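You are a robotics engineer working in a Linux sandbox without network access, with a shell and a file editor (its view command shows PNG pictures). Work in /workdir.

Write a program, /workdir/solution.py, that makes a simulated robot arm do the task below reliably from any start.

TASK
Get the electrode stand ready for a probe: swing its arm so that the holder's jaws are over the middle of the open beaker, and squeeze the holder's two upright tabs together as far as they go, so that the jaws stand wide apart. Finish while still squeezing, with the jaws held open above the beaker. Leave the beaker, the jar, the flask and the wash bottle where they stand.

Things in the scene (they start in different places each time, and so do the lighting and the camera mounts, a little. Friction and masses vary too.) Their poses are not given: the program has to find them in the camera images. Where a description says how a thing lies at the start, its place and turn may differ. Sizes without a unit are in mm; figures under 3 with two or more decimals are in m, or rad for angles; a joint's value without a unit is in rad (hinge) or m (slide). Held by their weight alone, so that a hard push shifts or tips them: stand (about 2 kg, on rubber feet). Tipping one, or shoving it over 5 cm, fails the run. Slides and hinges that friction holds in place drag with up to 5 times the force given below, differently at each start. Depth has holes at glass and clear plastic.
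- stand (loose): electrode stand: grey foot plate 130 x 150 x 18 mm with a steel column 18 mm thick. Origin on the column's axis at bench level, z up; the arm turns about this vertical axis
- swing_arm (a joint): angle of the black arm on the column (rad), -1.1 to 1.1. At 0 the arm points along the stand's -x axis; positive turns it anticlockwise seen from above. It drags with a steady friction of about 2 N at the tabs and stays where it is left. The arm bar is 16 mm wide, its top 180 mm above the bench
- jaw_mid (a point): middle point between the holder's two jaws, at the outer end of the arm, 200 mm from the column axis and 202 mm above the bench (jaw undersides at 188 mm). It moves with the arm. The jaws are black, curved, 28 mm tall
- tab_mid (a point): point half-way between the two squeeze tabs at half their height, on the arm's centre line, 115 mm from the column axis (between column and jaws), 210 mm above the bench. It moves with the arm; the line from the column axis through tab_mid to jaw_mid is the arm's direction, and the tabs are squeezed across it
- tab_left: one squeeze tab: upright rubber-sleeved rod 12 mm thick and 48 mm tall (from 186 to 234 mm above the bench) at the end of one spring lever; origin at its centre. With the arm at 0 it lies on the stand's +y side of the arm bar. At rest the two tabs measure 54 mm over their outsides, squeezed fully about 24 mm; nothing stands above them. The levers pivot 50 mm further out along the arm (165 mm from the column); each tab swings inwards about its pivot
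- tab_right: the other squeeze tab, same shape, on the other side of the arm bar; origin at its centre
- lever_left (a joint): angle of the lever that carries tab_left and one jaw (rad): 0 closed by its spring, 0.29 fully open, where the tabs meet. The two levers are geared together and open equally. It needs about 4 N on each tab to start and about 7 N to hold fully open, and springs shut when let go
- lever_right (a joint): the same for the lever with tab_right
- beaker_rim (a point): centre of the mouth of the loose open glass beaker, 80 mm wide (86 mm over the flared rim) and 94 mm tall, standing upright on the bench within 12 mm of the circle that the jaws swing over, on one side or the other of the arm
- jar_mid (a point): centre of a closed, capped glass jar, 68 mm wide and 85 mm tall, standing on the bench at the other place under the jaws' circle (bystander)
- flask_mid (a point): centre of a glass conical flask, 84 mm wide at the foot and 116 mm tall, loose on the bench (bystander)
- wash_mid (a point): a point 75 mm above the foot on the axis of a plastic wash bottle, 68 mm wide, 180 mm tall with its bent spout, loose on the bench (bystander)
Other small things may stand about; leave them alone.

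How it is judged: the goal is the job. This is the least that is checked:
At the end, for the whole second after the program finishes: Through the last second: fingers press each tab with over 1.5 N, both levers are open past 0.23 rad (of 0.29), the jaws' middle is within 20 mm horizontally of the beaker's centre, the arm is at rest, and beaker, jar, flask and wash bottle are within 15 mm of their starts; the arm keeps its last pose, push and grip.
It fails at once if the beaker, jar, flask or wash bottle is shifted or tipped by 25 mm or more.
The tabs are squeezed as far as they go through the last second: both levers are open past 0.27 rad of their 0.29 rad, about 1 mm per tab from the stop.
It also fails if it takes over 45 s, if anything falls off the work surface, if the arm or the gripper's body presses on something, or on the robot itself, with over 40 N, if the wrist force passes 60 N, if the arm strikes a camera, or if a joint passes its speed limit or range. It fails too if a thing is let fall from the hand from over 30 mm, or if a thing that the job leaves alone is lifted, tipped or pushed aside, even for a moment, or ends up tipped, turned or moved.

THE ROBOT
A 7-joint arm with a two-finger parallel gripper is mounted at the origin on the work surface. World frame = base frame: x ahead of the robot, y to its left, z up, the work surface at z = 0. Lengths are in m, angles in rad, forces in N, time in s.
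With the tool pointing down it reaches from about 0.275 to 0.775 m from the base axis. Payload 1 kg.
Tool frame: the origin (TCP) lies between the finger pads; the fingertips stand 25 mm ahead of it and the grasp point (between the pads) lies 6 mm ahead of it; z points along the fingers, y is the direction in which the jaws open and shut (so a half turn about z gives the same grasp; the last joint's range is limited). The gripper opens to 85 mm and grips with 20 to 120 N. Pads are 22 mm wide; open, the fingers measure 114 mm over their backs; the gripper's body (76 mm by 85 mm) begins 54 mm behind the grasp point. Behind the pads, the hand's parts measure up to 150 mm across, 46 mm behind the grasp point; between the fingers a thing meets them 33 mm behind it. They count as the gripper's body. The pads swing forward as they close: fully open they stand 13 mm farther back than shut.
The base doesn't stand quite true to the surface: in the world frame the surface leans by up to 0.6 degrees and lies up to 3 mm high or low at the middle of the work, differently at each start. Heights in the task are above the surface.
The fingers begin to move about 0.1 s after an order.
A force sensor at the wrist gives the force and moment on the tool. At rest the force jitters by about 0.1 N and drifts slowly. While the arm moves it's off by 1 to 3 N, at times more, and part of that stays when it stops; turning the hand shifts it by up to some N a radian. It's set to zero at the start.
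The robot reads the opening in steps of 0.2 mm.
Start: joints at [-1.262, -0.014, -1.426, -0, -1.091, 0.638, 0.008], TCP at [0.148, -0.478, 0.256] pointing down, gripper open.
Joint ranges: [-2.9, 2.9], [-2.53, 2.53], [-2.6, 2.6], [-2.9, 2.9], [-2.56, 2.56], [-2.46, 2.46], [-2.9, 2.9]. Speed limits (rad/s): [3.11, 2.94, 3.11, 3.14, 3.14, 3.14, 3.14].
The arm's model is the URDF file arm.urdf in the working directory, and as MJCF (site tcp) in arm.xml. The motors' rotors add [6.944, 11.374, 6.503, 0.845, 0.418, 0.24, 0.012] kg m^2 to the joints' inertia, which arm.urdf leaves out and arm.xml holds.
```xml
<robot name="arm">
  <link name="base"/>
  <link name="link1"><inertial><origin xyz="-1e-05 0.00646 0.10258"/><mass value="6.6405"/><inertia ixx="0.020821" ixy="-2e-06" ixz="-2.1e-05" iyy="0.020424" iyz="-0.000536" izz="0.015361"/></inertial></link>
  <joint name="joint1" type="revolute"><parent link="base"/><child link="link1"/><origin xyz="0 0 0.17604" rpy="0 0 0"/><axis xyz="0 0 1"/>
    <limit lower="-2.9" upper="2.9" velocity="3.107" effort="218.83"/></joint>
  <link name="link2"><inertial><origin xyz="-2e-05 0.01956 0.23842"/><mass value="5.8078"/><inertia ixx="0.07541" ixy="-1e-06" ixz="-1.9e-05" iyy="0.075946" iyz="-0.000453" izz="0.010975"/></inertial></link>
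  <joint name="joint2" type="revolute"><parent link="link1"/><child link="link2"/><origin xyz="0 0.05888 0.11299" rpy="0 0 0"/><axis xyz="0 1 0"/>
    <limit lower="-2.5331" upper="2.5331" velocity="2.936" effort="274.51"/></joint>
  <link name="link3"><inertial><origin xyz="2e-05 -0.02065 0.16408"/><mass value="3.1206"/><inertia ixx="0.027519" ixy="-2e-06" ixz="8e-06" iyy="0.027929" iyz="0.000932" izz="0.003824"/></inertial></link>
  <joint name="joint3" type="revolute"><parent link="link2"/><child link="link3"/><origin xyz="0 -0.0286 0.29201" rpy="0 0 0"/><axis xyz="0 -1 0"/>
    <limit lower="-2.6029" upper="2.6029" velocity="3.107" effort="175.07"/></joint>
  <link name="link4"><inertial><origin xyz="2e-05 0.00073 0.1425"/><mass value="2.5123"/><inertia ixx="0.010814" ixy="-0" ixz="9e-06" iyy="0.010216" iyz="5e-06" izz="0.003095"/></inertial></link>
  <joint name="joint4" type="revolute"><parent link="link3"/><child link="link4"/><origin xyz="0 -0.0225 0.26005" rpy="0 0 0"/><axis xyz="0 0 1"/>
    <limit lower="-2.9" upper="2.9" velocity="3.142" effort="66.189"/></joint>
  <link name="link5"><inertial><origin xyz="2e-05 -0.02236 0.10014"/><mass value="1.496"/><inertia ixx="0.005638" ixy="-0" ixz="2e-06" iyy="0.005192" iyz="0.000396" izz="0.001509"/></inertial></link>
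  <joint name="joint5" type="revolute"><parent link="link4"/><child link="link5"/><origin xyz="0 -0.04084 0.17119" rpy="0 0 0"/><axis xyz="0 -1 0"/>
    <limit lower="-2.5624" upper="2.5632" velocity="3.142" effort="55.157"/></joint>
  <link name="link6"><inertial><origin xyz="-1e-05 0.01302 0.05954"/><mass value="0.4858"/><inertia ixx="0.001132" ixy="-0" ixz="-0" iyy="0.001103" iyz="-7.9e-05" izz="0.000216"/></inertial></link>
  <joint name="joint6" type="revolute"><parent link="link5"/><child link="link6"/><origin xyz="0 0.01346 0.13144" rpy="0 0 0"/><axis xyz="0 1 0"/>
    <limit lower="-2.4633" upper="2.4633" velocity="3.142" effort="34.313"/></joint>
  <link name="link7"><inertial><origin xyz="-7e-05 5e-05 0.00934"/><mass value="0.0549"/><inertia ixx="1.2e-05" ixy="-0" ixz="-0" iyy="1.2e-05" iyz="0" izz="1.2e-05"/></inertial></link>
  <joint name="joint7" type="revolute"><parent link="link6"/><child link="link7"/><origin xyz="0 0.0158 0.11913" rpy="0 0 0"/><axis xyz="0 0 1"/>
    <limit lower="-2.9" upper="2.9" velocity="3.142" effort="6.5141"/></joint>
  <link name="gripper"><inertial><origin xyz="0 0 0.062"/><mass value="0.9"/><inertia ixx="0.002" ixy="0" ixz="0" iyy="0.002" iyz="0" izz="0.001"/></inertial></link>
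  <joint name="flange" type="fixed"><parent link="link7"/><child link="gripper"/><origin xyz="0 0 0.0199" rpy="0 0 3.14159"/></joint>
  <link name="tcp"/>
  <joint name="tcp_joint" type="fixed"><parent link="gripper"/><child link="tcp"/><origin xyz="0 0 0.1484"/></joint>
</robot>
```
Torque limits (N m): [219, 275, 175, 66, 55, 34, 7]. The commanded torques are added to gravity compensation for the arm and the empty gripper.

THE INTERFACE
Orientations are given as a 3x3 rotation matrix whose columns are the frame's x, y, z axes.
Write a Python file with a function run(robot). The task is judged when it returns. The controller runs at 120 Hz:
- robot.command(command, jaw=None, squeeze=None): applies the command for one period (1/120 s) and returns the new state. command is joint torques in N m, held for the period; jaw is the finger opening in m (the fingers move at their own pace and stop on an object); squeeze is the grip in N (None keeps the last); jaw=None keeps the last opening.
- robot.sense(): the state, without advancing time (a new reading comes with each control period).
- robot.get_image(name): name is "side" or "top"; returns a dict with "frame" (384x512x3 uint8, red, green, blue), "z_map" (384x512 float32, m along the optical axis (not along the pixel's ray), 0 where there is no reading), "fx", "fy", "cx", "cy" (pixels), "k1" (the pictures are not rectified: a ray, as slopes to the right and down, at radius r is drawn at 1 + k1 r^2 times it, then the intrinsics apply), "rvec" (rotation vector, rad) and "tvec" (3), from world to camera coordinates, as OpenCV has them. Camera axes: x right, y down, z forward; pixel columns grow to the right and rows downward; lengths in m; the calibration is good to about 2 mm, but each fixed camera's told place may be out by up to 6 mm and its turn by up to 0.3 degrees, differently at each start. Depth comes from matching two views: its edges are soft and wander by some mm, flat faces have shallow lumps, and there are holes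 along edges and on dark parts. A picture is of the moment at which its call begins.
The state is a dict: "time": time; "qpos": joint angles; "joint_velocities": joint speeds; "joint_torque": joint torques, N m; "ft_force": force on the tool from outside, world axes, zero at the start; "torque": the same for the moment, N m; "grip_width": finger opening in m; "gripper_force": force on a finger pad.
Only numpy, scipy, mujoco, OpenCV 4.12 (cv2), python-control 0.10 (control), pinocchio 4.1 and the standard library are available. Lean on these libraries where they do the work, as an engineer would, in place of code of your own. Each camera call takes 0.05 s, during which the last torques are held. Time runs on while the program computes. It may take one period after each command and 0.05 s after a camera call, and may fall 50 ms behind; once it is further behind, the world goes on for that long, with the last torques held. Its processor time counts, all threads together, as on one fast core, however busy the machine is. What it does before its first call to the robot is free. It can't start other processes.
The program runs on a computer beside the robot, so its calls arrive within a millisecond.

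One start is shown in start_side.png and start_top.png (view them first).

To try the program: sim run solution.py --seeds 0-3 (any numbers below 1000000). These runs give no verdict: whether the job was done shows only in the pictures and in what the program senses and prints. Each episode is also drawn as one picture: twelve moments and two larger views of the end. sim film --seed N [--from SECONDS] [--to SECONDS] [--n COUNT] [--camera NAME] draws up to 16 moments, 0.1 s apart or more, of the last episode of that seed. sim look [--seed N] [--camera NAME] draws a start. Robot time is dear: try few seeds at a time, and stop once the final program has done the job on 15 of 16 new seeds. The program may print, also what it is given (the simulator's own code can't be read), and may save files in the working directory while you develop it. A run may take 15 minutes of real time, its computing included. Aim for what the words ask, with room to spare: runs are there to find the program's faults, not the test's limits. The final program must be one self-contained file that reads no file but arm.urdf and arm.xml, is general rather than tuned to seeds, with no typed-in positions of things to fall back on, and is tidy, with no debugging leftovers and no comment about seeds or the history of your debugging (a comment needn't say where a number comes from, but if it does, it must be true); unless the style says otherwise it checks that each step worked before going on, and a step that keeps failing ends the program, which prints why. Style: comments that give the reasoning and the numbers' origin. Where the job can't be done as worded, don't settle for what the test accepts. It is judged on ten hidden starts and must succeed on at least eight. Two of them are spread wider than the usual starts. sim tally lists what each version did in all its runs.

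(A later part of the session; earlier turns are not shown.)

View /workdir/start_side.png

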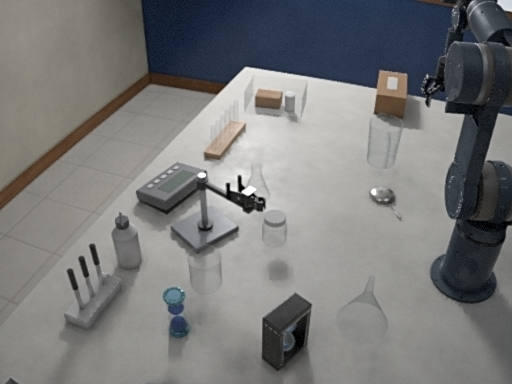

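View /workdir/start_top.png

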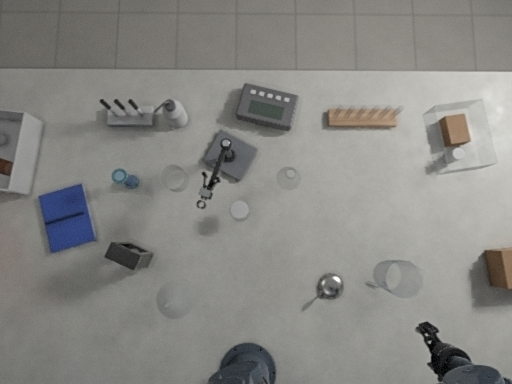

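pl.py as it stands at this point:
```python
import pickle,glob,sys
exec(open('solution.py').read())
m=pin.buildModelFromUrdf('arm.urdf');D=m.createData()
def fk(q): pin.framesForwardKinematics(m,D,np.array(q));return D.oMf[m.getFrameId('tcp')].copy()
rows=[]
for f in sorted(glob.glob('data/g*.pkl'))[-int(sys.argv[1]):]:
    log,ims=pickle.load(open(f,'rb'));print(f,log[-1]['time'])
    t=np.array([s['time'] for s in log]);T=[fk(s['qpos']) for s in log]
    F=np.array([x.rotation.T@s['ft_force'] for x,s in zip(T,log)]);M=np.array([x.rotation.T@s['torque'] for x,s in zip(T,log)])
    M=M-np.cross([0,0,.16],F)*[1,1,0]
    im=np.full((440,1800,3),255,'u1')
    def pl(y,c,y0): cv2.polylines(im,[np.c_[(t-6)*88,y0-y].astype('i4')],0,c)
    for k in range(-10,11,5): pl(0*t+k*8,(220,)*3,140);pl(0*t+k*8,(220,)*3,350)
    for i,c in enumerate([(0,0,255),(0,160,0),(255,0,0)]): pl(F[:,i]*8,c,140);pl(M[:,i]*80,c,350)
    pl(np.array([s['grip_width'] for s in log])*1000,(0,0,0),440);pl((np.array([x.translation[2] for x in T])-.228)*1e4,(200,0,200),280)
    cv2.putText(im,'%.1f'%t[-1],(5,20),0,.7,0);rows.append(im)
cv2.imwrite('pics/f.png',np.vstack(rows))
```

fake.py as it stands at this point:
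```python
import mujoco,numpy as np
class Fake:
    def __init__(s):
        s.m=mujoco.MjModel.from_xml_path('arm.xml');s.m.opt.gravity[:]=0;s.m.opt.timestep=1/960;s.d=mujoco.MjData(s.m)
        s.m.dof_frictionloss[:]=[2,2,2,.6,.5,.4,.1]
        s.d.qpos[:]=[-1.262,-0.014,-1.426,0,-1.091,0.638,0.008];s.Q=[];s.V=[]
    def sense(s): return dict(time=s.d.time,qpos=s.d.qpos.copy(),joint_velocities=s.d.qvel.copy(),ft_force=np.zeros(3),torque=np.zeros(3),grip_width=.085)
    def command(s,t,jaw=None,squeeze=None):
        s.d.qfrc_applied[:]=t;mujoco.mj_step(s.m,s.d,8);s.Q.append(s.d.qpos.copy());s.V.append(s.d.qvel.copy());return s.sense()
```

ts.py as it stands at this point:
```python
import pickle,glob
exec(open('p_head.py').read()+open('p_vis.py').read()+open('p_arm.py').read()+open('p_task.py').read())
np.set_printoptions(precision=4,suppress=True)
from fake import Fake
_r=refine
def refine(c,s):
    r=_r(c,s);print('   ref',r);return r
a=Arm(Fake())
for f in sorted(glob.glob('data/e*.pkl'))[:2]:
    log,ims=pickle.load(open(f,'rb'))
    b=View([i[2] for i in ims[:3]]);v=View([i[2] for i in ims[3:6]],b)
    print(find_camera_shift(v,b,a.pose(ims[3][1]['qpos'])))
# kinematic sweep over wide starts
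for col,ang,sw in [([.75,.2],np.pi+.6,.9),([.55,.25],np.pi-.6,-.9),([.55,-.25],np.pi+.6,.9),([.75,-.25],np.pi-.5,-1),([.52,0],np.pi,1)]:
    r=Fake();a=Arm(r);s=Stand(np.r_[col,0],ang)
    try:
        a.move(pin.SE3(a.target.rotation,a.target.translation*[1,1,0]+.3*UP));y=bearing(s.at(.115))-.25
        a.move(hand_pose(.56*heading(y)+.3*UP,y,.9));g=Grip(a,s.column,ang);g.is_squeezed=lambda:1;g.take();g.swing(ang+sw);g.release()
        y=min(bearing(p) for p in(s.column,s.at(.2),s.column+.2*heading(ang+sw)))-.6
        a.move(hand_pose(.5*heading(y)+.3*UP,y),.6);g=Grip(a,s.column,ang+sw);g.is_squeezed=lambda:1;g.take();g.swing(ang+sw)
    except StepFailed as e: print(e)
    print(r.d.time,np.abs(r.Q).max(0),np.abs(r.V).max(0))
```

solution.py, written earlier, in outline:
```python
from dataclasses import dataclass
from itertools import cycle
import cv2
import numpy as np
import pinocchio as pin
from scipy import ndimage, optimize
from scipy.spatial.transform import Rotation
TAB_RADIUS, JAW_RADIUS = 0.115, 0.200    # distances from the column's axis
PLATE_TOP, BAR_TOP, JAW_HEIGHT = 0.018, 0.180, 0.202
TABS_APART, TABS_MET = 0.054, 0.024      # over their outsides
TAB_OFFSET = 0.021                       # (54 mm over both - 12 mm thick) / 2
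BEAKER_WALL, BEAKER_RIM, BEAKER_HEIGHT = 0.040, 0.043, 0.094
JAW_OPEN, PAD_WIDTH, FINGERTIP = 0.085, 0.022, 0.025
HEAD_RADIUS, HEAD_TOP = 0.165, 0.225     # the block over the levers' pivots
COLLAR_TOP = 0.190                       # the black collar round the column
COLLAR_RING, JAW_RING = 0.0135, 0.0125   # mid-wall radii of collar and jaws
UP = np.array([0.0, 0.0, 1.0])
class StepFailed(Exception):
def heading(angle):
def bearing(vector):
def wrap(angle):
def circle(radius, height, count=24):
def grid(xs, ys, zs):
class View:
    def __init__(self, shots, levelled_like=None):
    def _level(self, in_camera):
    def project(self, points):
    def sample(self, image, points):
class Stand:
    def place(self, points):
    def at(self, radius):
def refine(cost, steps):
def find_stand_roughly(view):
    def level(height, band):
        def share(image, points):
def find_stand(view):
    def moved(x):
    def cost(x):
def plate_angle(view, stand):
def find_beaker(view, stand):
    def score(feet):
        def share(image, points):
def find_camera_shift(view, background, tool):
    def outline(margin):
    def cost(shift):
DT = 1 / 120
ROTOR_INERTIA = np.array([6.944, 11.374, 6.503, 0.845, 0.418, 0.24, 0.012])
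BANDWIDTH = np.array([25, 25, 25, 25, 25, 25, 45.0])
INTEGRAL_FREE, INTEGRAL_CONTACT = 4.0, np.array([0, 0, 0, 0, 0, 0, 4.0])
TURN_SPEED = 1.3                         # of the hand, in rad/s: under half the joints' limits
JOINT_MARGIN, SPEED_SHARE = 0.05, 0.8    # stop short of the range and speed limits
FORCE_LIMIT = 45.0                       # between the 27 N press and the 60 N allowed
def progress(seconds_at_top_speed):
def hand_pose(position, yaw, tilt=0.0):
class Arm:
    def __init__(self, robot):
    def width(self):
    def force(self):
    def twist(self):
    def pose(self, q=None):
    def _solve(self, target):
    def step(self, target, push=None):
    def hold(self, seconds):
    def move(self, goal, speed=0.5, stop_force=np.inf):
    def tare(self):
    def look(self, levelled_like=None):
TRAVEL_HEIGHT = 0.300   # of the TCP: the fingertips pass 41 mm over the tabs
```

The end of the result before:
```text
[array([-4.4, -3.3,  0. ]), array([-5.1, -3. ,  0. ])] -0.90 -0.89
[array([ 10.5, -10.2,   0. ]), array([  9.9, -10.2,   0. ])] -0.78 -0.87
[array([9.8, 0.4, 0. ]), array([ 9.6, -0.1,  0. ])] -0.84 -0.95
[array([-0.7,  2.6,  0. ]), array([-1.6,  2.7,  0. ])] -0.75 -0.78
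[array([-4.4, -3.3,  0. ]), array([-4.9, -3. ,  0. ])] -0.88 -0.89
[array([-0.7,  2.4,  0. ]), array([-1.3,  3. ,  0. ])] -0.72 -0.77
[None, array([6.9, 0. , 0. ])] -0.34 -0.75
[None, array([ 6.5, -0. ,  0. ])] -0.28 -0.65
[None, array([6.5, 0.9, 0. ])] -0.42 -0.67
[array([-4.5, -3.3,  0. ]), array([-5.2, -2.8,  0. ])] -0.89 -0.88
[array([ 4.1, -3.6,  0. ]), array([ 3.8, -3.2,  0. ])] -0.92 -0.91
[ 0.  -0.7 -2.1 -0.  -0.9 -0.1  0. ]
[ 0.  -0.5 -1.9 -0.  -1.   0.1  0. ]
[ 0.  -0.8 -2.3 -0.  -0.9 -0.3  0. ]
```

```bash
cd /workdir; sed -n '/- motion/,$p' solution.py; awk 'length>100' solution.py
```

```bash
cd /workdir; sim run dbg.py --seeds 6-7; python pl.py 2
```

View /workdir/pics/f.png

```text
# -------------------------------------------------------------------- motion

DT = 1 / 120
ROTOR_INERTIA = np.array([6.944, 11.374, 6.503, 0.845, 0.418, 0.24, 0.012])
# Servo bandwidths in rad/s, well inside what a 120 Hz loop allows. The last
# joint is so light that it needs more to be stiff enough to turn the stand's arm.
BANDWIDTH = np.array([25, 25, 25, 25, 25, 25, 45.0])
# Integral action (1/s) takes out the error that joint friction leaves. In contact
# it would hunt, so it then stays on only at the last joint, which bears the hinge's drag.
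INTEGRAL_FREE, INTEGRAL_CONTACT = 4.0, np.array([0, 0, 0, 0, 0, 0, 4.0])
TURN_SPEED = 1.3                         # of the hand, in rad/s: under half the joints' limits
JOINT_MARGIN, SPEED_SHARE = 0.05, 0.8    # stop short of the range and speed limits
FORCE_LIMIT = 45.0                       # between the 27 N press and the 60 N allowed


def progress(seconds_at_top_speed):
    """Minimum-jerk steps from 0 to 1, whose top speed is 1.875 times their mean."""
    s = np.linspace(0, 1, round(max(1.875 * seconds_at_top_speed, 0.6) / DT))
    return s ** 3 * (10 - 15 * s + 6 * s * s)


def hand_pose(position, yaw, tilt=0.0):
    """Fingers down, closing across the direction yaw, tips tilted towards it."""
    return pin.SE3(pin.rpy.rpyToMatrix(np.pi, -tilt, float(yaw)), np.asarray(position, float))


class Arm:
    """Computed-torque servo that follows tool poses and watches the wrist force."""

    def __init__(self, robot):
        self.model = pin.buildModelFromUrdf("arm.urdf")
        self.model.armature[:] = ROTOR_INERTIA
        self.model.gravity.setZero()     # the robot compensates gravity itself
        self.data = self.model.createData()
        self.tcp = self.model.getFrameId("tcp")
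        self.robot = robot
        self.state = robot.sense()
        self.posture = np.array(self.state["qpos"])
        self.q_ref, self.v_ref = self.posture.copy(), np.zeros(7)
        self.integral = np.zeros(7)
        self.target = self.pose()
        self.wrench, self.wrench_zero = np.zeros(6), np.zeros(6)
        self.jaw = self.squeeze = None

    @property
    def width(self):
        return self.state["grip_width"]

    @property
    def force(self):
        return self.wrench[:3]

    @property
    def twist(self):
        """The moment on the hand about the vertical."""
        return self.wrench[5]

    def pose(self, q=None):
        q = np.asarray(self.state["qpos"]) if q is None else q
        pin.framesForwardKinematics(self.model, self.data, q)
        return self.data.oMf[self.tcp].copy()

    def _solve(self, target):
        """One Newton step to target; the spare freedom drifts to the start posture."""
        jacobian = pin.computeFrameJacobian(self.model, self.data, self.q_ref, self.tcp, pin.LOCAL)
        error = pin.log6(self.pose(self.q_ref).actInv(target)).vector
        drift = DT * (self.posture - self.q_ref) * [0, 1, 1, 1, 1, 1, 0]
        q = self.q_ref + drift + np.linalg.pinv(jacobian) @ (error - jacobian @ drift)
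        if np.any(np.abs(q) > self.model.upperPositionLimit - JOINT_MARGIN):
            raise StepFailed("the move would take a joint out of its range")
        if np.any(np.abs(q - self.q_ref) > SPEED_SHARE * self.model.velocityLimit * DT):
            raise StepFailed("the move would be too fast for a joint")
        return q

    def step(self, target, push=None):
        """Servo towards target for one period. In contact, push is the force to exert."""
        q_next = self._solve(target)
        v_next = (q_next - self.q_ref) / DT
        q, v = np.asarray(self.state["qpos"]), np.asarray(self.state["joint_velocities"])
        error = self.q_ref - q
        self.integral += (INTEGRAL_FREE if push is None else INTEGRAL_CONTACT) * DT * error
        feedback = BANDWIDTH ** 2 * (error + self.integral) + 1.6 * BANDWIDTH * (self.v_ref - v)
        acceleration = (v_next - self.v_ref) / DT + feedback
        torque = pin.rnea(self.model, self.data, q, v, acceleration).copy()
        if push is not None:
            torque += push @ pin.computeFrameJacobian(self.model, self.data, q, self.tcp,
                                                      pin.LOCAL_WORLD_ALIGNED)[:3]
        torque = np.clip(torque, -self.model.effortLimit, self.model.effortLimit)
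        self.state = self.robot.command(torque, jaw=self.jaw, squeeze=self.squeeze)
        self.q_ref, self.v_ref, self.target = q_next, v_next, target
        reading = np.concatenate([self.state["ft_force"], self.state["torque"]])
        self.wrench += 0.25 * (reading - self.wrench_zero - self.wrench)   # 30 ms low-pass
        if np.linalg.norm(self.force) > FORCE_LIMIT:
            raise StepFailed(f"the wrist force rose to {np.linalg.norm(self.force):.0f} N")

    def hold(self, seconds):
        for _ in range(round(seconds / DT)):
            self.step(self.target)

    def move(self, goal, speed=0.5, stop_force=np.inf):
        """Move in a straight line at up to speed. False if a touch stopped the move."""
        start = self.target
        shift = goal.translation - start.translation
        turn = pin.log3(start.rotation.T @ goal.rotation)
        for s in progress(max(np.linalg.norm(shift) / speed, np.linalg.norm(turn) / TURN_SPEED)):
            self.step(pin.SE3(start.rotation @ pin.exp3(s * turn), start.translation + s * shift))
            if np.linalg.norm(self.force) > stop_force:
                self.hold(0.1)
                return False
        return True

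    def tare(self):
        """Zero the force at rest, as moving and turning the hand shift its reading."""
        self.hold(0.25)
        self.wrench_zero = self.wrench_zero + self.wrench
        self.wrench = np.zeros(6)

    def look(self, levelled_like=None):
        """The top camera's view, taken at rest with an empty hand."""
        self.hold(0.3)
        # The last torque is held through camera calls and computing; with zero
        # the arm just floats on its gravity compensation.
        self.robot.command(np.zeros(7))
        shots = [self.robot.get_image("top") for _ in range(3)]
        self.state = self.robot.sense()
        return View(shots, levelled_like)


# ---------------------------------------------------------------------- task

TRAVEL_HEIGHT = 0.300   # of the TCP: the fingertips pass 41 mm over the tabs
SWING_SPEED = 0.6       # rad/s at most
# The speed in m/s per N with which the hand gives way along the arm, across it
# and upwards. It is lowest where the contact is stiffest, to keep the loop stable.
YIELD_RATE = np.array([0.0015, 0.0015, 0.0005])
TWIST_YIELD = 0.06      # the same about the vertical, in rad/s per N m
FORCE_BIAS = 1.5        # ignored, since the wrist reading is off by 1 to 3 N in motion
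TOUCH_FORCE = 6.0       # twice the top of that range
# Tilts that bring the fingertips out from under the wrist; each catches the light differently.
SIGHT_TILTS = (0.9, 0.7, 1.05)
MAX_TRIM = 0.015        # the jaws' longest swing by the tabs, which is not looked at afterwards
ROUNDS = 3              # a swing, a squeeze and one retry; no more fit into the 45 s


class Grip:
    """The hand on the stand's arm, from above and closing across it.

    A 2 kg stand tips at about 6 N on the tabs (20 N x 65 mm / 210 mm), so the
    hand gives way to forces that it does not mean to exert. Subclasses say
    where and how hard to grip, and how to give way.
    """

    def __init__(self, arm, column, angle):
        self.arm, self.angle = arm, angle
        self.column, self.seen_column = column.copy(), column
        self.push = np.zeros(3)     # the force meant to be exerted, along _axes
        # Of the two equal grasps, take the one nearer the last joint's mid-range.
        self.half_turn = np.pi * (heading(angle) @ column < 0)

    def _pose(self, radius, height):
        position = self.column + radius * heading(self.angle) + height * UP
        return hand_pose(position, self.angle + self.half_turn)

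    def _axes(self):
        """Rows: along the arm, across it, up."""
        return np.array([heading(self.angle), heading(self.angle + np.pi / 2), UP])

    def _step(self):
        self.arm.step(self._grip_pose(), self.push @ self._axes())

    def _give(self):
        """How far to give way in this period, along _axes."""
        if np.linalg.norm(self.column - self.seen_column) > 0.015:
            raise StepFailed("the stand's arm does not move as expected")
        excess = self._axes() @ self.arm.force + self.push
        return YIELD_RATE * DT * (excess - np.clip(excess, -FORCE_BIAS, FORCE_BIAS))

    def _ramp_jaw(self, start, end, seconds):
        for width in np.linspace(start, end, round(seconds / DT)):
            self.arm.jaw = width
            self._comply(turning=False)

    def _settle(self, seconds):
        for _ in range(round(seconds / DT)):
            self._comply(turning=False)

    def _turn(self, angle):
        start, turn = self.angle, wrap(angle - self.angle)
        for s in progress(abs(turn) / SWING_SPEED):
            self.angle = start + s * turn
            self._comply(turning=True)

    def is_held(self):
        return (self.HELD[0] < self.arm.width < self.HELD[1]
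                and self.arm.state["gripper_force"] > self.SQUEEZE / 2)

    def take(self):
        """Come down astride the part and close on it. True if it is then held."""
        arm = self.arm
        arm.jaw, arm.squeeze = self.OPENING, self.SQUEEZE
        arm.move(self._pose(self.RADIUS, TRAVEL_HEIGHT))
        arm.tare()
        if not arm.move(self._grip_pose(), speed=0.15, stop_force=TOUCH_FORCE):
            print("the fingers touched something on the way down")
            return False
        arm.tare()
        # Close slowly, so that the hand has time to centre itself.
        self._ramp_jaw(self.OPENING, self.HELD[0], 1.4)
        arm.jaw = 0.0
        self._settle(0.3)
        return self.is_held()

    def release(self):
        """Open slowly, so that nothing kicks the arm, and rise."""
        arm = self.arm
        self.push = np.zeros(3)
        if arm.jaw < self.OPENING:
            self._ramp_jaw(arm.width, self.OPENING, 0.8)
            arm.hold(0.2)
            if arm.width < self.OPENING - 0.01:
                raise StepFailed("the gripper did not let go")
        arm.move(self._pose(self.RADIUS, TRAVEL_HEIGHT), speed=0.3)


class BarGrip(Grip):
    """Turns the arm by its bar, leaving the stand's foot where it is.

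    The hinge drags with up to 1.15 N m (5 x 2 N x 115 mm), but the feet slip at
    about 0.7 N m (measured), so the whole stand may spin instead. Pressing down
    raises their load from 20 to 47 N. That is only safe over the foot plate,
    and so the hand grips near the column and turns the bar with a pure couple.
    """

    RADIUS = 0.047          # the pads clear the collar by 19 mm, the hand's body the tabs by 20
    HEIGHT = 0.184          # of the TCP: the fingertips reach 21 mm below the bar's top
    OPENING = 0.046         # 15 mm to spare on each side of the 16 mm bar
    SQUEEZE = 100.0         # 22 mm pads then pass on over 2 N m
    HELD = (0.004, 0.018)   # the bar reads thinner than it is, as the fingers give
    PRESS = np.array([-4.0, 0.0, -27.0])   # aimed a little inwards, to load the rear feet too

    def _grip_pose(self):
        return self._pose(self.RADIUS, self.HEIGHT)

    def _comply(self, turning):
        self.column += self._give() @ self._axes()
        if not turning:
            self.angle += TWIST_YIELD * DT * self.arm.twist
        self._step()

    def swing(self, angle):
        """Turn the arm to angle. True if the bar is still held."""
        ramp = np.linspace(0, 1, round(0.6 / DT))
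        for share in ramp:
            self.push = share * self.PRESS
            self._comply(turning=False)
        self._turn(angle)
        self._settle(0.3)
        # Unload without giving way: the force lags, and chasing it would lift the stand.
        for share in ramp[::-1]:
            self.push = share * self.PRESS
            self._step()
        return self.is_held()


class TabGrip(Grip):
    """Squeezes the tabs to their stop, and can nudge the arm by them."""

    RADIUS = TAB_RADIUS
    HEIGHT = 0.228          # of the TCP: 31 mm of pad on the tabs, fingertips 23 mm over the bar
    OPENING = 0.078         # 12 mm to spare on each side
    SQUEEZE = 50.0          # far more than the 7 N that the spring needs
    # Fingers and rubber give: with the tabs at their stop the opening reads about
    # 19 mm at this squeeze (measured). Tabs 1 mm short each would add 2 mm.
    HELD = (0.016, 0.021)
    ROLL = 0.003            # closing tabs carry the pads this far towards the column (measured)
    PRESS = np.array([0.0, 0.0, -4.0])     # so that force errors do not lighten the stand

    def __init__(self, arm, column, angle):
        super().__init__(arm, column, angle)
        self.width = TABS_APART

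    def _grip_pose(self):
        """Allows for how pads and tabs shift as they close, so neither drags the other."""
        closed = (TABS_APART - self.width) / (TABS_APART - TABS_MET)
        setback = 0.013 * (self.width / JAW_OPEN) ** 2   # the pads' arc, 13 mm at full opening
        return self._pose(self.RADIUS - closed * self.ROLL, self.HEIGHT - setback)

    def _comply(self, turning):
        give = self._give()
        self.column += (give * [1, 0, 1]) @ self._axes()
        if not turning:
            self.angle += give[1] / self.RADIUS
        # Smoothed, because the opening is read in steps.
        self.width += 0.25 * (np.clip(self.arm.width, TABS_MET, TABS_APART) - self.width)
        self._step()

    def swing(self, angle):
        """Lead the tabs to angle and ease off the push. True if they are still squeezed."""
        self.push = self.PRESS
        self._turn(angle)
        self._settle(0.5)
        return self.is_held()


def calibrate(arm, background, stand):
    """Show the camera the fingertips near the stand; returns the camera's shift."""
    # Spots in easy reach to the right of the tabs, nearest first, over a light background.
    patch = grid(np.linspace(-0.03, 0.05, 9), np.linspace(-0.03, 0.03, 7), [0])
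    light = 0.6 * np.median(background.grey[np.abs(background.height) < 0.01])
    spots = []
    for yaw in bearing(stand.at(TAB_RADIUS)) - np.array([0.25, 0.35, 0.45, 0.55, 0.65]):
        spot = 0.56 * heading(yaw) + TRAVEL_HEIGHT * UP
        if background.sample(background.grey, Stand(spot, yaw).place(patch)).min() > light:
            spots.append(spot)

    arm.jaw = 0.0
    arm.move(pin.SE3(arm.target.rotation, arm.target.translation * [1, 1, 0] + TRAVEL_HEIGHT * UP))
    for spot, tilt in zip(cycle(spots), SIGHT_TILTS):
        arm.move(hand_pose(spot, bearing(spot), tilt))
        shift = find_camera_shift(arm.look(background), background, arm.pose())
        if shift is not None:
            return shift
    raise StepFailed("the top camera could not make out the fingertips")


def look_again(arm, first_view, stand, beaker):
    """Move the robot out of the top camera's way and find the stand anew."""
    # Turning 0.6 rad to the right takes the bulky elbow out of the way too.
    yaw = min(bearing(p) for p in (stand.column, stand.at(JAW_RADIUS), beaker)) - 0.6
    arm.move(hand_pose(0.5 * heading(yaw) + TRAVEL_HEIGHT * UP, yaw), speed=0.6)
    view = arm.look(first_view)
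    seen = find_stand(view)
    moved = np.linalg.norm(seen.column - stand.column)
    turned = wrap(4 * (plate_angle(view, seen) - plate_angle(first_view, stand))) / 4
    print(f"the stand's foot has moved {1000 * moved:.1f} mm and turned {np.degrees(turned):.0f} degrees")
    if moved > 0.025:
        raise StepFailed(f"the stand seems to have moved {1000 * moved:.0f} mm")
    return seen


def ready_stand(arm):
    first_view = arm.look()
    stand = find_stand(first_view)
    beaker = find_beaker(first_view, stand)
    shift = calibrate(arm, first_view, stand)

    for rounds_left in reversed(range(ROUNDS)):
        goal = bearing(beaker - stand.column)
        miss = JAW_RADIUS * abs(wrap(goal - stand.angle))
        off_circle = np.linalg.norm(beaker - stand.column) - JAW_RADIUS
        print(f"beaker seen {1000 * miss:.1f} mm from the jaws along their circle "
              f"and {1000 * off_circle:.1f} mm outside it")
        in_place = miss < MAX_TRIM
        if not in_place and not rounds_left:
            raise StepFailed("the jaws are not over the beaker, and time is running out")

        grip = (TabGrip if in_place else BarGrip)(arm, stand.column + shift, stand.angle)
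        worked = grip.take() and grip.swing(goal)
        if worked and in_place:
            print(f"done: tabs held at their stop (opening {1000 * arm.width:.1f} mm)")
            return
        if not worked:
            print(f"the grip failed (opening {1000 * arm.width:.1f} mm)")
        grip.release()
        if rounds_left:
            stand = look_again(arm, first_view, stand, beaker)
    raise StepFailed("the tabs could not be squeezed to their stop")


def run(robot):
    try:
        ready_stand(Arm(robot))
    except StepFailed as failure:
        print(f"stopped: {failure}")
    plate = ndimage.binary_opening(near & (np.abs(view.height - PLATE_TOP) < 0.008), np.ones((3, 3)))
    print(f"the stand's foot has moved {1000 * moved:.1f} mm and turned {np.degrees(turned):.0f} degrees")
```

```text
seed 6: ran (23.9 s, 0.67 s of it while the program computed)
  peaks (forces smoothed over 0.04 s; joint_speed as a share of its limit): {'wrist_N': 29.55, 'joint_speed': 0.44}
  printed:
      q -1.78 find_stand Stand(column=array([ 0.6644, -0.0625,  0.    ]), angle=np.float64(-2.83802825231615)) 
      q -0.68 find_beaker [0.4869 0.0167 0.    ] 
      q -0.73 find_camera_shift [0.0075 0.0006 0.    ] 
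    beaker seen 144.6 mm from the jaws along their circle and -5.6 mm outside it
    take True ('8.9 ang -2.8400', array([-1.4376,  1.948 ,  0.9601]), array([-2.1235,  0.6406, -0.198 ,  0.1757,  0.4014, -0.0374]), 0.014208)
    _turn None ('11.8 ang -3.5611', array([-1.6455, -0.9693,  0.1875]), array([-4.4365,  0.1847, 28.3263, -0.0733,  0.9944,  0.9435]), 0.014208)
    swing True ('12.7 ang -3.5442', array([-1.6693, -1.0238,  0.1875]), array([-5.3933, -0.1744, 18.1802, -0.0834,  1.1766,  0.3893]), 0.014208)
    release None ('14.4 ang -3.5398', array([-2.3203, -0.912 ,  1.1377]), array([ 0.1621,  0.2984,  0.1553,  0.0239, -0.0166,  0.0182]), 0.04608)
      q -1.75 find_stand Stand(column=array([ 0.665 , -0.0632,  0.    ]), angle=np.float64(2.7419178912422617)) 
    the stand's foot has moved 0.9 mm and turned 1 degrees
    beaker seen 4.4 mm from the jaws along their circle and -4.7 mm outside it
    take True ('21.2 ang 2.7569', array([-2.0396,  0.8277,  1.5212]), array([-3.881 , -0.037 ,  5.3746,  0.0182,  0.8091, -0.101 ]), 0.019392)
    _turn None ('21.8 ang 2.7200', array([-2.609 ,  1.0556,  1.3024]), array([ 0.5708, -3.7504, -0.8489, -0.7221,  0.0192,  0.0822]), 0.019392)
    swing True ('22.3 ang 2.7315', array([-2.2578,  0.9004,  0.4545]), array([ 0.5135, -3.811 , -0.9206, -0.7349,  0.032 ,  0.0912]), 0.019392)
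    done: tabs held at their stop (opening 19.4 mm)
seed 7: ran (23.69 s, 0.81 s of it while the program computed)
  peaks (forces smoothed over 0.04 s; joint_speed as a share of its limit): {'wrist_N': 33.89, 'joint_speed': 0.58}
  printed:
      q -2.35 find_stand Stand(column=array([ 0.6959, -0.003 ,  0.    ]), angle=np.float64(2.398699440186968)) 
      q -0.69 find_beaker [0.6349 0.1812 0.    ] 
      q -0.96 find_camera_shift [ 0.0024 -0.0005  0.    ] 
    beaker seen 101.7 mm from the jaws along their circle and -5.9 mm outside it
    take True ('9.4 ang 2.3872', array([-1.8161, -2.0362,  1.3826]), array([-1.4891, -1.2245,  1.6066, -0.1783,  0.2595, -0.2249]), 0.014208)
    _turn None ('11.5 ang 1.8901', array([-2.2204, -1.6371,  1.0629]), array([-2.1703,  1.8297, 28.7467,  0.4404,  0.6638,  0.1849]), 0.014208)
    swing True ('12.4 ang 1.8935', array([-2.2024, -1.6976,  1.0755]), array([-2.5616,  0.3888, 14.7058,  0.213 ,  0.7104,  0.1457]), 0.014208)
    release None ('14.2 ang 1.8951', array([-2.3136, -1.7349,  1.8071]), array([-0.2365, -0.432 , -0.1634, -0.0047,  0.0099, -0.0065]), 0.04608)
      q -2.40 find_stand Stand(column=array([ 0.6953, -0.0027,  0.    ]), angle=np.float64(1.8807738266348435)) 
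    the stand's foot has moved 0.7 mm and turned 1 degrees
    beaker seen 1.4 mm from the jaws along their circle and -6.4 mm outside it
    take True ('21.0 ang 1.8919', array([ 0.3291, -1.0092,  0.9322]), array([-1.7301,  0.7753,  2.565 ,  0.0895,  0.4994,  0.1028]), 0.019392)
    _turn None ('21.6 ang 1.8877', array([ 0.3291, -1.0092,  0.3767]), array([-0.64  ,  0.442 , -1.1063,  0.0284,  0.2831,  0.1031]), 0.019392)
    swing True ('22.1 ang 1.8877', array([ 0.3291, -1.0092, -0.3377]), array([-0.6499,  0.7092,  1.2789,  0.0895,  0.3065,  0.207 ]), 0.019392)
    done: tabs held at their stop (opening 19.4 mm)
seed 6 drawn, picture: /workdir/pics/film_17_6.png
seed 7 drawn, picture: /workdir/pics/film_17_7.png
2 run
data/g1799217730702565990.pkl 22.0667
data/g1799217731086048546.pkl 22.2917
```

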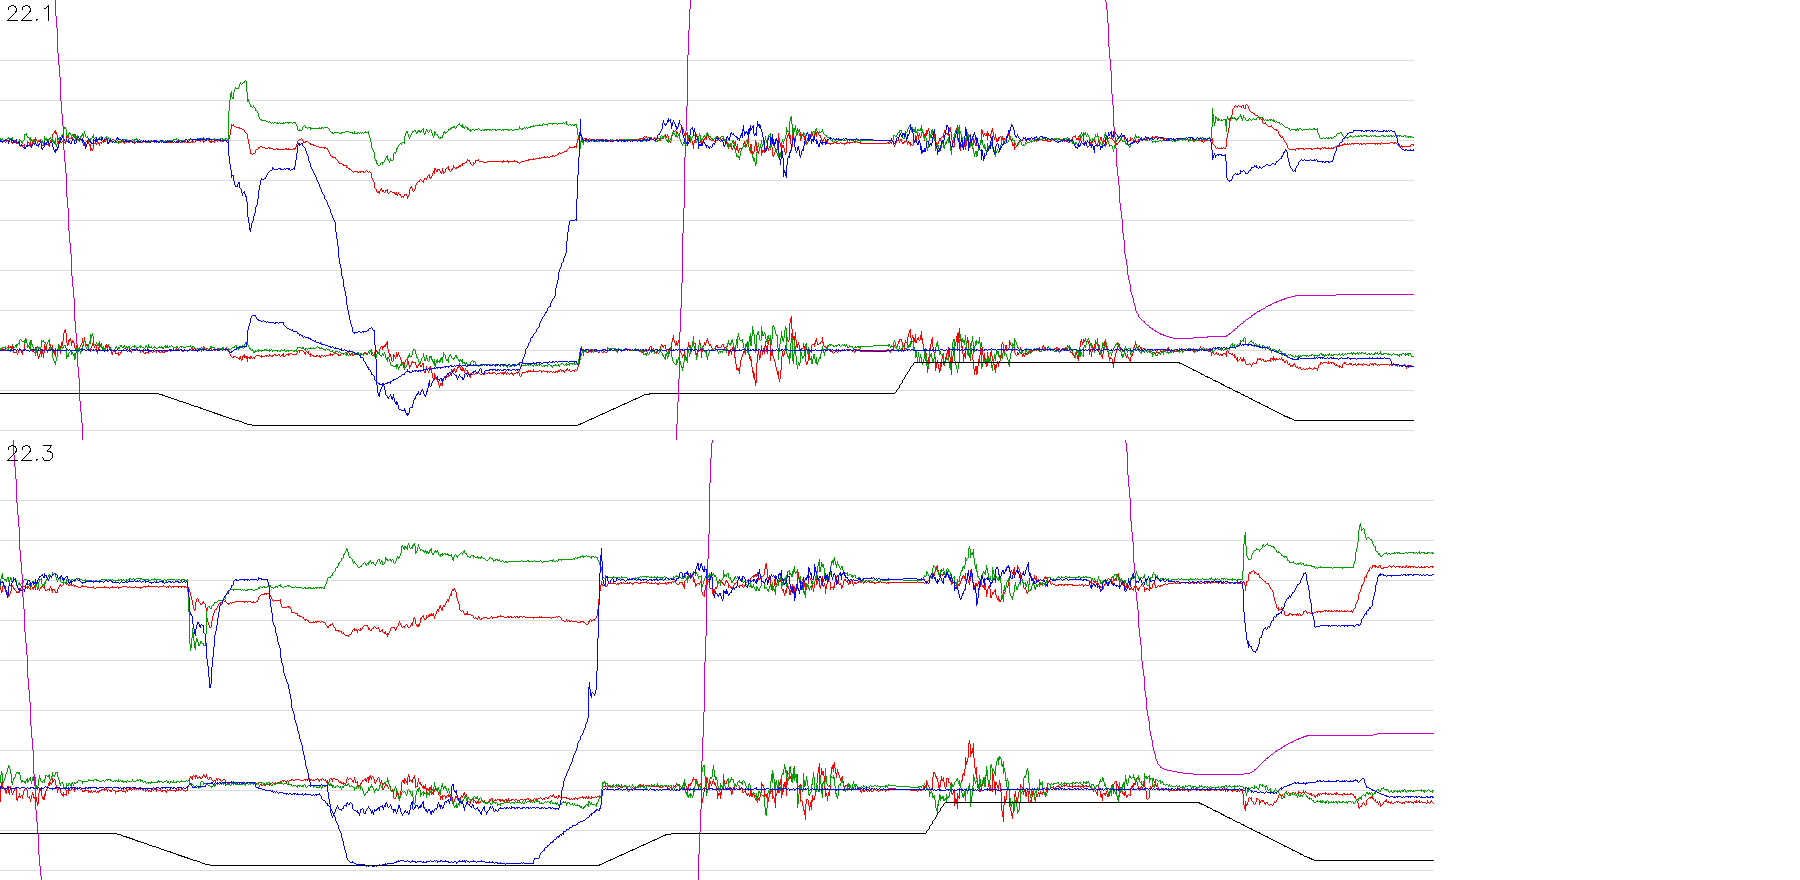

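```bash
cd /workdir; python - <<'E'
def sub(f,a,b):
    s=open(f).read();assert a in s,a;open(f,'w').write(s.replace(a,b))
sub('p_vis.py','''    plate = ndimage.binary_opening(near & (np.abs(view.height - PLATE_TOP) < 0.008), np.ones((3, 3)))
''','''    at_plate = np.abs(view.height - PLATE_TOP) < 0.008
    plate = ndimage.binary_opening(near & at_plate, np.ones((3, 3)))
''')
sub('p_task.py','''mm and turned {np''','''mm "
          f"and turned {np''')
sub('p_task.py','''    turned = wrap(''','''    # A rectangle's edge direction repeats every quarter turn.
    turned = wrap(''')
E
cat p_head.py p_vis.py p_arm.py p_task.py > solution.py
cat > ts.py <<'E'
from solution import *
np.set_printoptions(precision=2,suppress=True)
from fake import Fake
Grip.is_held=lambda s:1
for col,ang,sw in [([.78,.2],np.pi+.8,.9),([.55,.25],np.pi-.8,-.9),([.55,-.25],np.pi+.8,.9),([.77,-.25],np.pi-.8,-1),([.5,0],np.pi,1),([.8,0],np.pi-.9,-.8)]:
    r=Fake();a=Arm(r);s=Stand(np.r_[col,0],ang)
    try:
        a.move(pin.SE3(a.target.rotation,a.target.translation*[1,1,0]+.3*UP));y=bearing(s.at(.115))-.25
        a.move(hand_pose(.56*heading(y)+.3*UP,y,.9));g=BarGrip(a,s.column,ang);g.PRESS=TabGrip.PRESS=np.zeros(3);g.take();g.swing(ang+sw);g.release()
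        y=min(bearing(p) for p in(s.column,s.at(.2),s.column+.2*heading(ang+sw)))-.6
        a.move(hand_pose(.5*heading(y)+.3*UP,y),.6);g=TabGrip(a,s.column,ang+sw);g.take();g.swing(ang+sw)
    except StepFailed as e: print(e)
    print(round(r.d.time,1),np.abs(r.Q).max(0),np.abs(r.V).max(0))
E
python ts.py
```

```text
25.2 [1.26 1.21 2.12 0.18 1.21 1.91 1.59] [1.28 1.57 1.88 0.36 1.49 1.61 0.93]
24.1 [1.26 0.99 2.16 0.29 1.37 1.02 2.2 ] [1.83 1.03 1.03 0.59 0.55 0.9  1.89]
24.8 [1.36 0.68 2.12 0.19 1.12 1.02 2.19] [0.89 0.96 1.06 0.36 0.37 1.13 0.97]
the move would be too fast for a joint
13.4 [1.26 1.17 2.12 0.14 1.13 1.7  1.55] [0.98 2.05 2.47 0.43 1.94 2.37 0.78]
23.9 [1.26 0.72 2.12 0.15 1.2  0.71 1.21] [1.18 0.96 0.96 0.33 0.39 1.13 0.77]
the move would be too fast for a joint
13.6 [1.26 1.18 2.12 0.21 1.2  1.71 1.76] [1.25 1.68 2.05 0.54 2.1  2.52 1.08]
```

```bash
cd /workdir; sed -i 's/TRAVEL_HEIGHT), speed=0.3)/TRAVEL_HEIGHT), speed=0.18)/' p_task.py; cat p_head.py p_vis.py p_arm.py p_task.py > solution.py; python ts.py; sim run solution.py --seeds 100-107
```

```text
25.7 [1.26 1.21 2.12 0.18 1.21 1.91 1.59] [1.28 1.57 1.88 0.36 0.85 1.54 0.93]
24.6 [1.26 0.99 2.16 0.29 1.37 1.02 2.2 ] [1.83 1.03 1.03 0.59 0.55 0.9  1.89]
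25.3 [1.36 0.68 2.12 0.19 1.12 1.02 2.19] [0.89 0.96 1.06 0.36 0.37 1.13 0.97]
the move would be too fast for a joint
13.8 [1.26 1.21 2.12 0.14 1.13 1.81 1.55] [0.98 2.05 2.47 0.43 2.37 2.51 0.78]
24.4 [1.26 0.72 2.12 0.15 1.2  0.71 1.21] [1.18 0.96 0.96 0.33 0.39 1.13 0.77]
the move would be too fast for a joint
13.9 [1.26 1.2  2.12 0.21 1.2  1.79 1.76] [1.25 1.68 2.05 0.54 2.11 2.28 1.08]
seed 100: ran (24.42 s, 0.62 s of it while the program computed)
  peaks (forces smoothed over 0.04 s; joint_speed as a share of its limit): {'wrist_N': 34.69, 'joint_speed': 0.58}
  printed:
    beaker seen 157.6 mm from the jaws along their circle and 3.4 mm outside it
    the stand's foot has moved 0.9 mm and turned -2 degrees
    beaker seen 2.3 mm from the jaws along their circle and 2.5 mm outside it
    done: tabs held at their stop (opening 19.0 mm)
seed 101: ran (22.92 s, 0.4 s of it while the program computed)
  peaks (forces smoothed over 0.04 s; joint_speed as a share of its limit): {'wrist_N': 33.59, 'joint_speed': 0.54}
  printed:
    beaker seen 107.4 mm from the jaws along their circle and 1.7 mm outside it
    the stand's foot has moved 0.2 mm and turned -0 degrees
    beaker seen 3.0 mm from the jaws along their circle and 1.5 mm outside it
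    done: tabs held at their stop (opening 19.0 mm)
seed 102: ran (23.89 s, 0.41 s of it while the program computed)
  peaks (forces smoothed over 0.04 s; joint_speed as a share of its limit): {'wrist_N': 32.82, 'joint_speed': 0.52}
  printed:
    beaker seen 124.3 mm from the jaws along their circle and -5.6 mm outside it
    the stand's foot has moved 0.1 mm and turned 1 degrees
    beaker seen 2.8 mm from the jaws along their circle and -5.6 mm outside it
    done: tabs held at their stop (opening 19.2 mm)
seed 103: ran (24.07 s, 0.8 s of it while the program computed)
  peaks (forces smoothed over 0.04 s; joint_speed as a share of its limit): {'wrist_N': 36.6, 'joint_speed': 0.55}
  printed:
    beaker seen 143.5 mm from the jaws along their circle and -3.6 mm outside it
    the stand's foot has moved 0.6 mm and turned -1 degrees
    beaker seen 1.8 mm from the jaws along their circle and -3.7 mm outside it
    done: tabs held at their stop (opening 19.0 mm)
seed 104: ran (25.25 s, 0.25 s of it while the program computed)
  peaks (forces smoothed over 0.04 s; joint_speed as a share of its limit): {'wrist_N': 31.55, 'joint_speed': 0.62}
  printed:
    beaker seen 151.1 mm from the jaws along their circle and -3.2 mm outside it
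    the stand's foot has moved 0.8 mm and turned 0 degrees
    beaker seen 0.3 mm from the jaws along their circle and -3.8 mm outside it
    done: tabs held at their stop (opening 19.2 mm)
seed 105: ran (25.11 s, 0.38 s of it while the program computed)
  peaks (forces smoothed over 0.04 s; joint_speed as a share of its limit): {'wrist_N': 31.83, 'joint_speed': 0.56}
  printed:
    beaker seen 145.9 mm from the jaws along their circle and -1.7 mm outside it
    the stand's foot has moved 0.6 mm and turned -0 degrees
    beaker seen 4.2 mm from the jaws along their circle and -2.0 mm outside it
    done: tabs held at their stop (opening 19.4 mm)
seed 106: ran (23.97 s, 0.59 s of it while the program computed)
  peaks (forces smoothed over 0.04 s; joint_speed as a share of its limit): {'wrist_N': 32.08, 'joint_speed': 0.6}
  printed:
    beaker seen 150.4 mm from the jaws along their circle and 0.6 mm outside it
    the stand's foot has moved 0.8 mm and turned 1 degrees
    beaker seen 1.4 mm from the jaws along their circle and 0.4 mm outside it
    done: tabs held at their stop (opening 19.2 mm)
seed 107: ran (25.5 s, 0.29 s of it while the program computed)
  peaks (forces smoothed over 0.04 s; joint_speed as a share of its limit): {'wrist_N': 32.29, 'joint_speed': 0.49}
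  printed:
    beaker seen 143.5 mm from the jaws along their circle and 4.0 mm outside it
    the stand's foot has moved 0.8 mm and turned 0 degrees
    beaker seen 2.9 mm from the jaws along their circle and 3.7 mm outside it
    done: tabs held at their stop (opening 19.2 mm)
seed 100 drawn, picture: /workdir/pics/film_25_100.png
seed 101 drawn, picture: /workdir/pics/film_25_101.png
seed 102 drawn, picture: /workdir/pics/film_25_102.png
seed 103 drawn, picture: /workdir/pics/film_25_103.png
seed 104 drawn, picture: /workdir/pics/film_25_104.png
seed 105 drawn, picture: /workdir/pics/film_25_105.png
seed 106 drawn, picture: /workdir/pics/film_25_106.png
seed 107 drawn, picture: /workdir/pics/film_25_107.png
8 run
```

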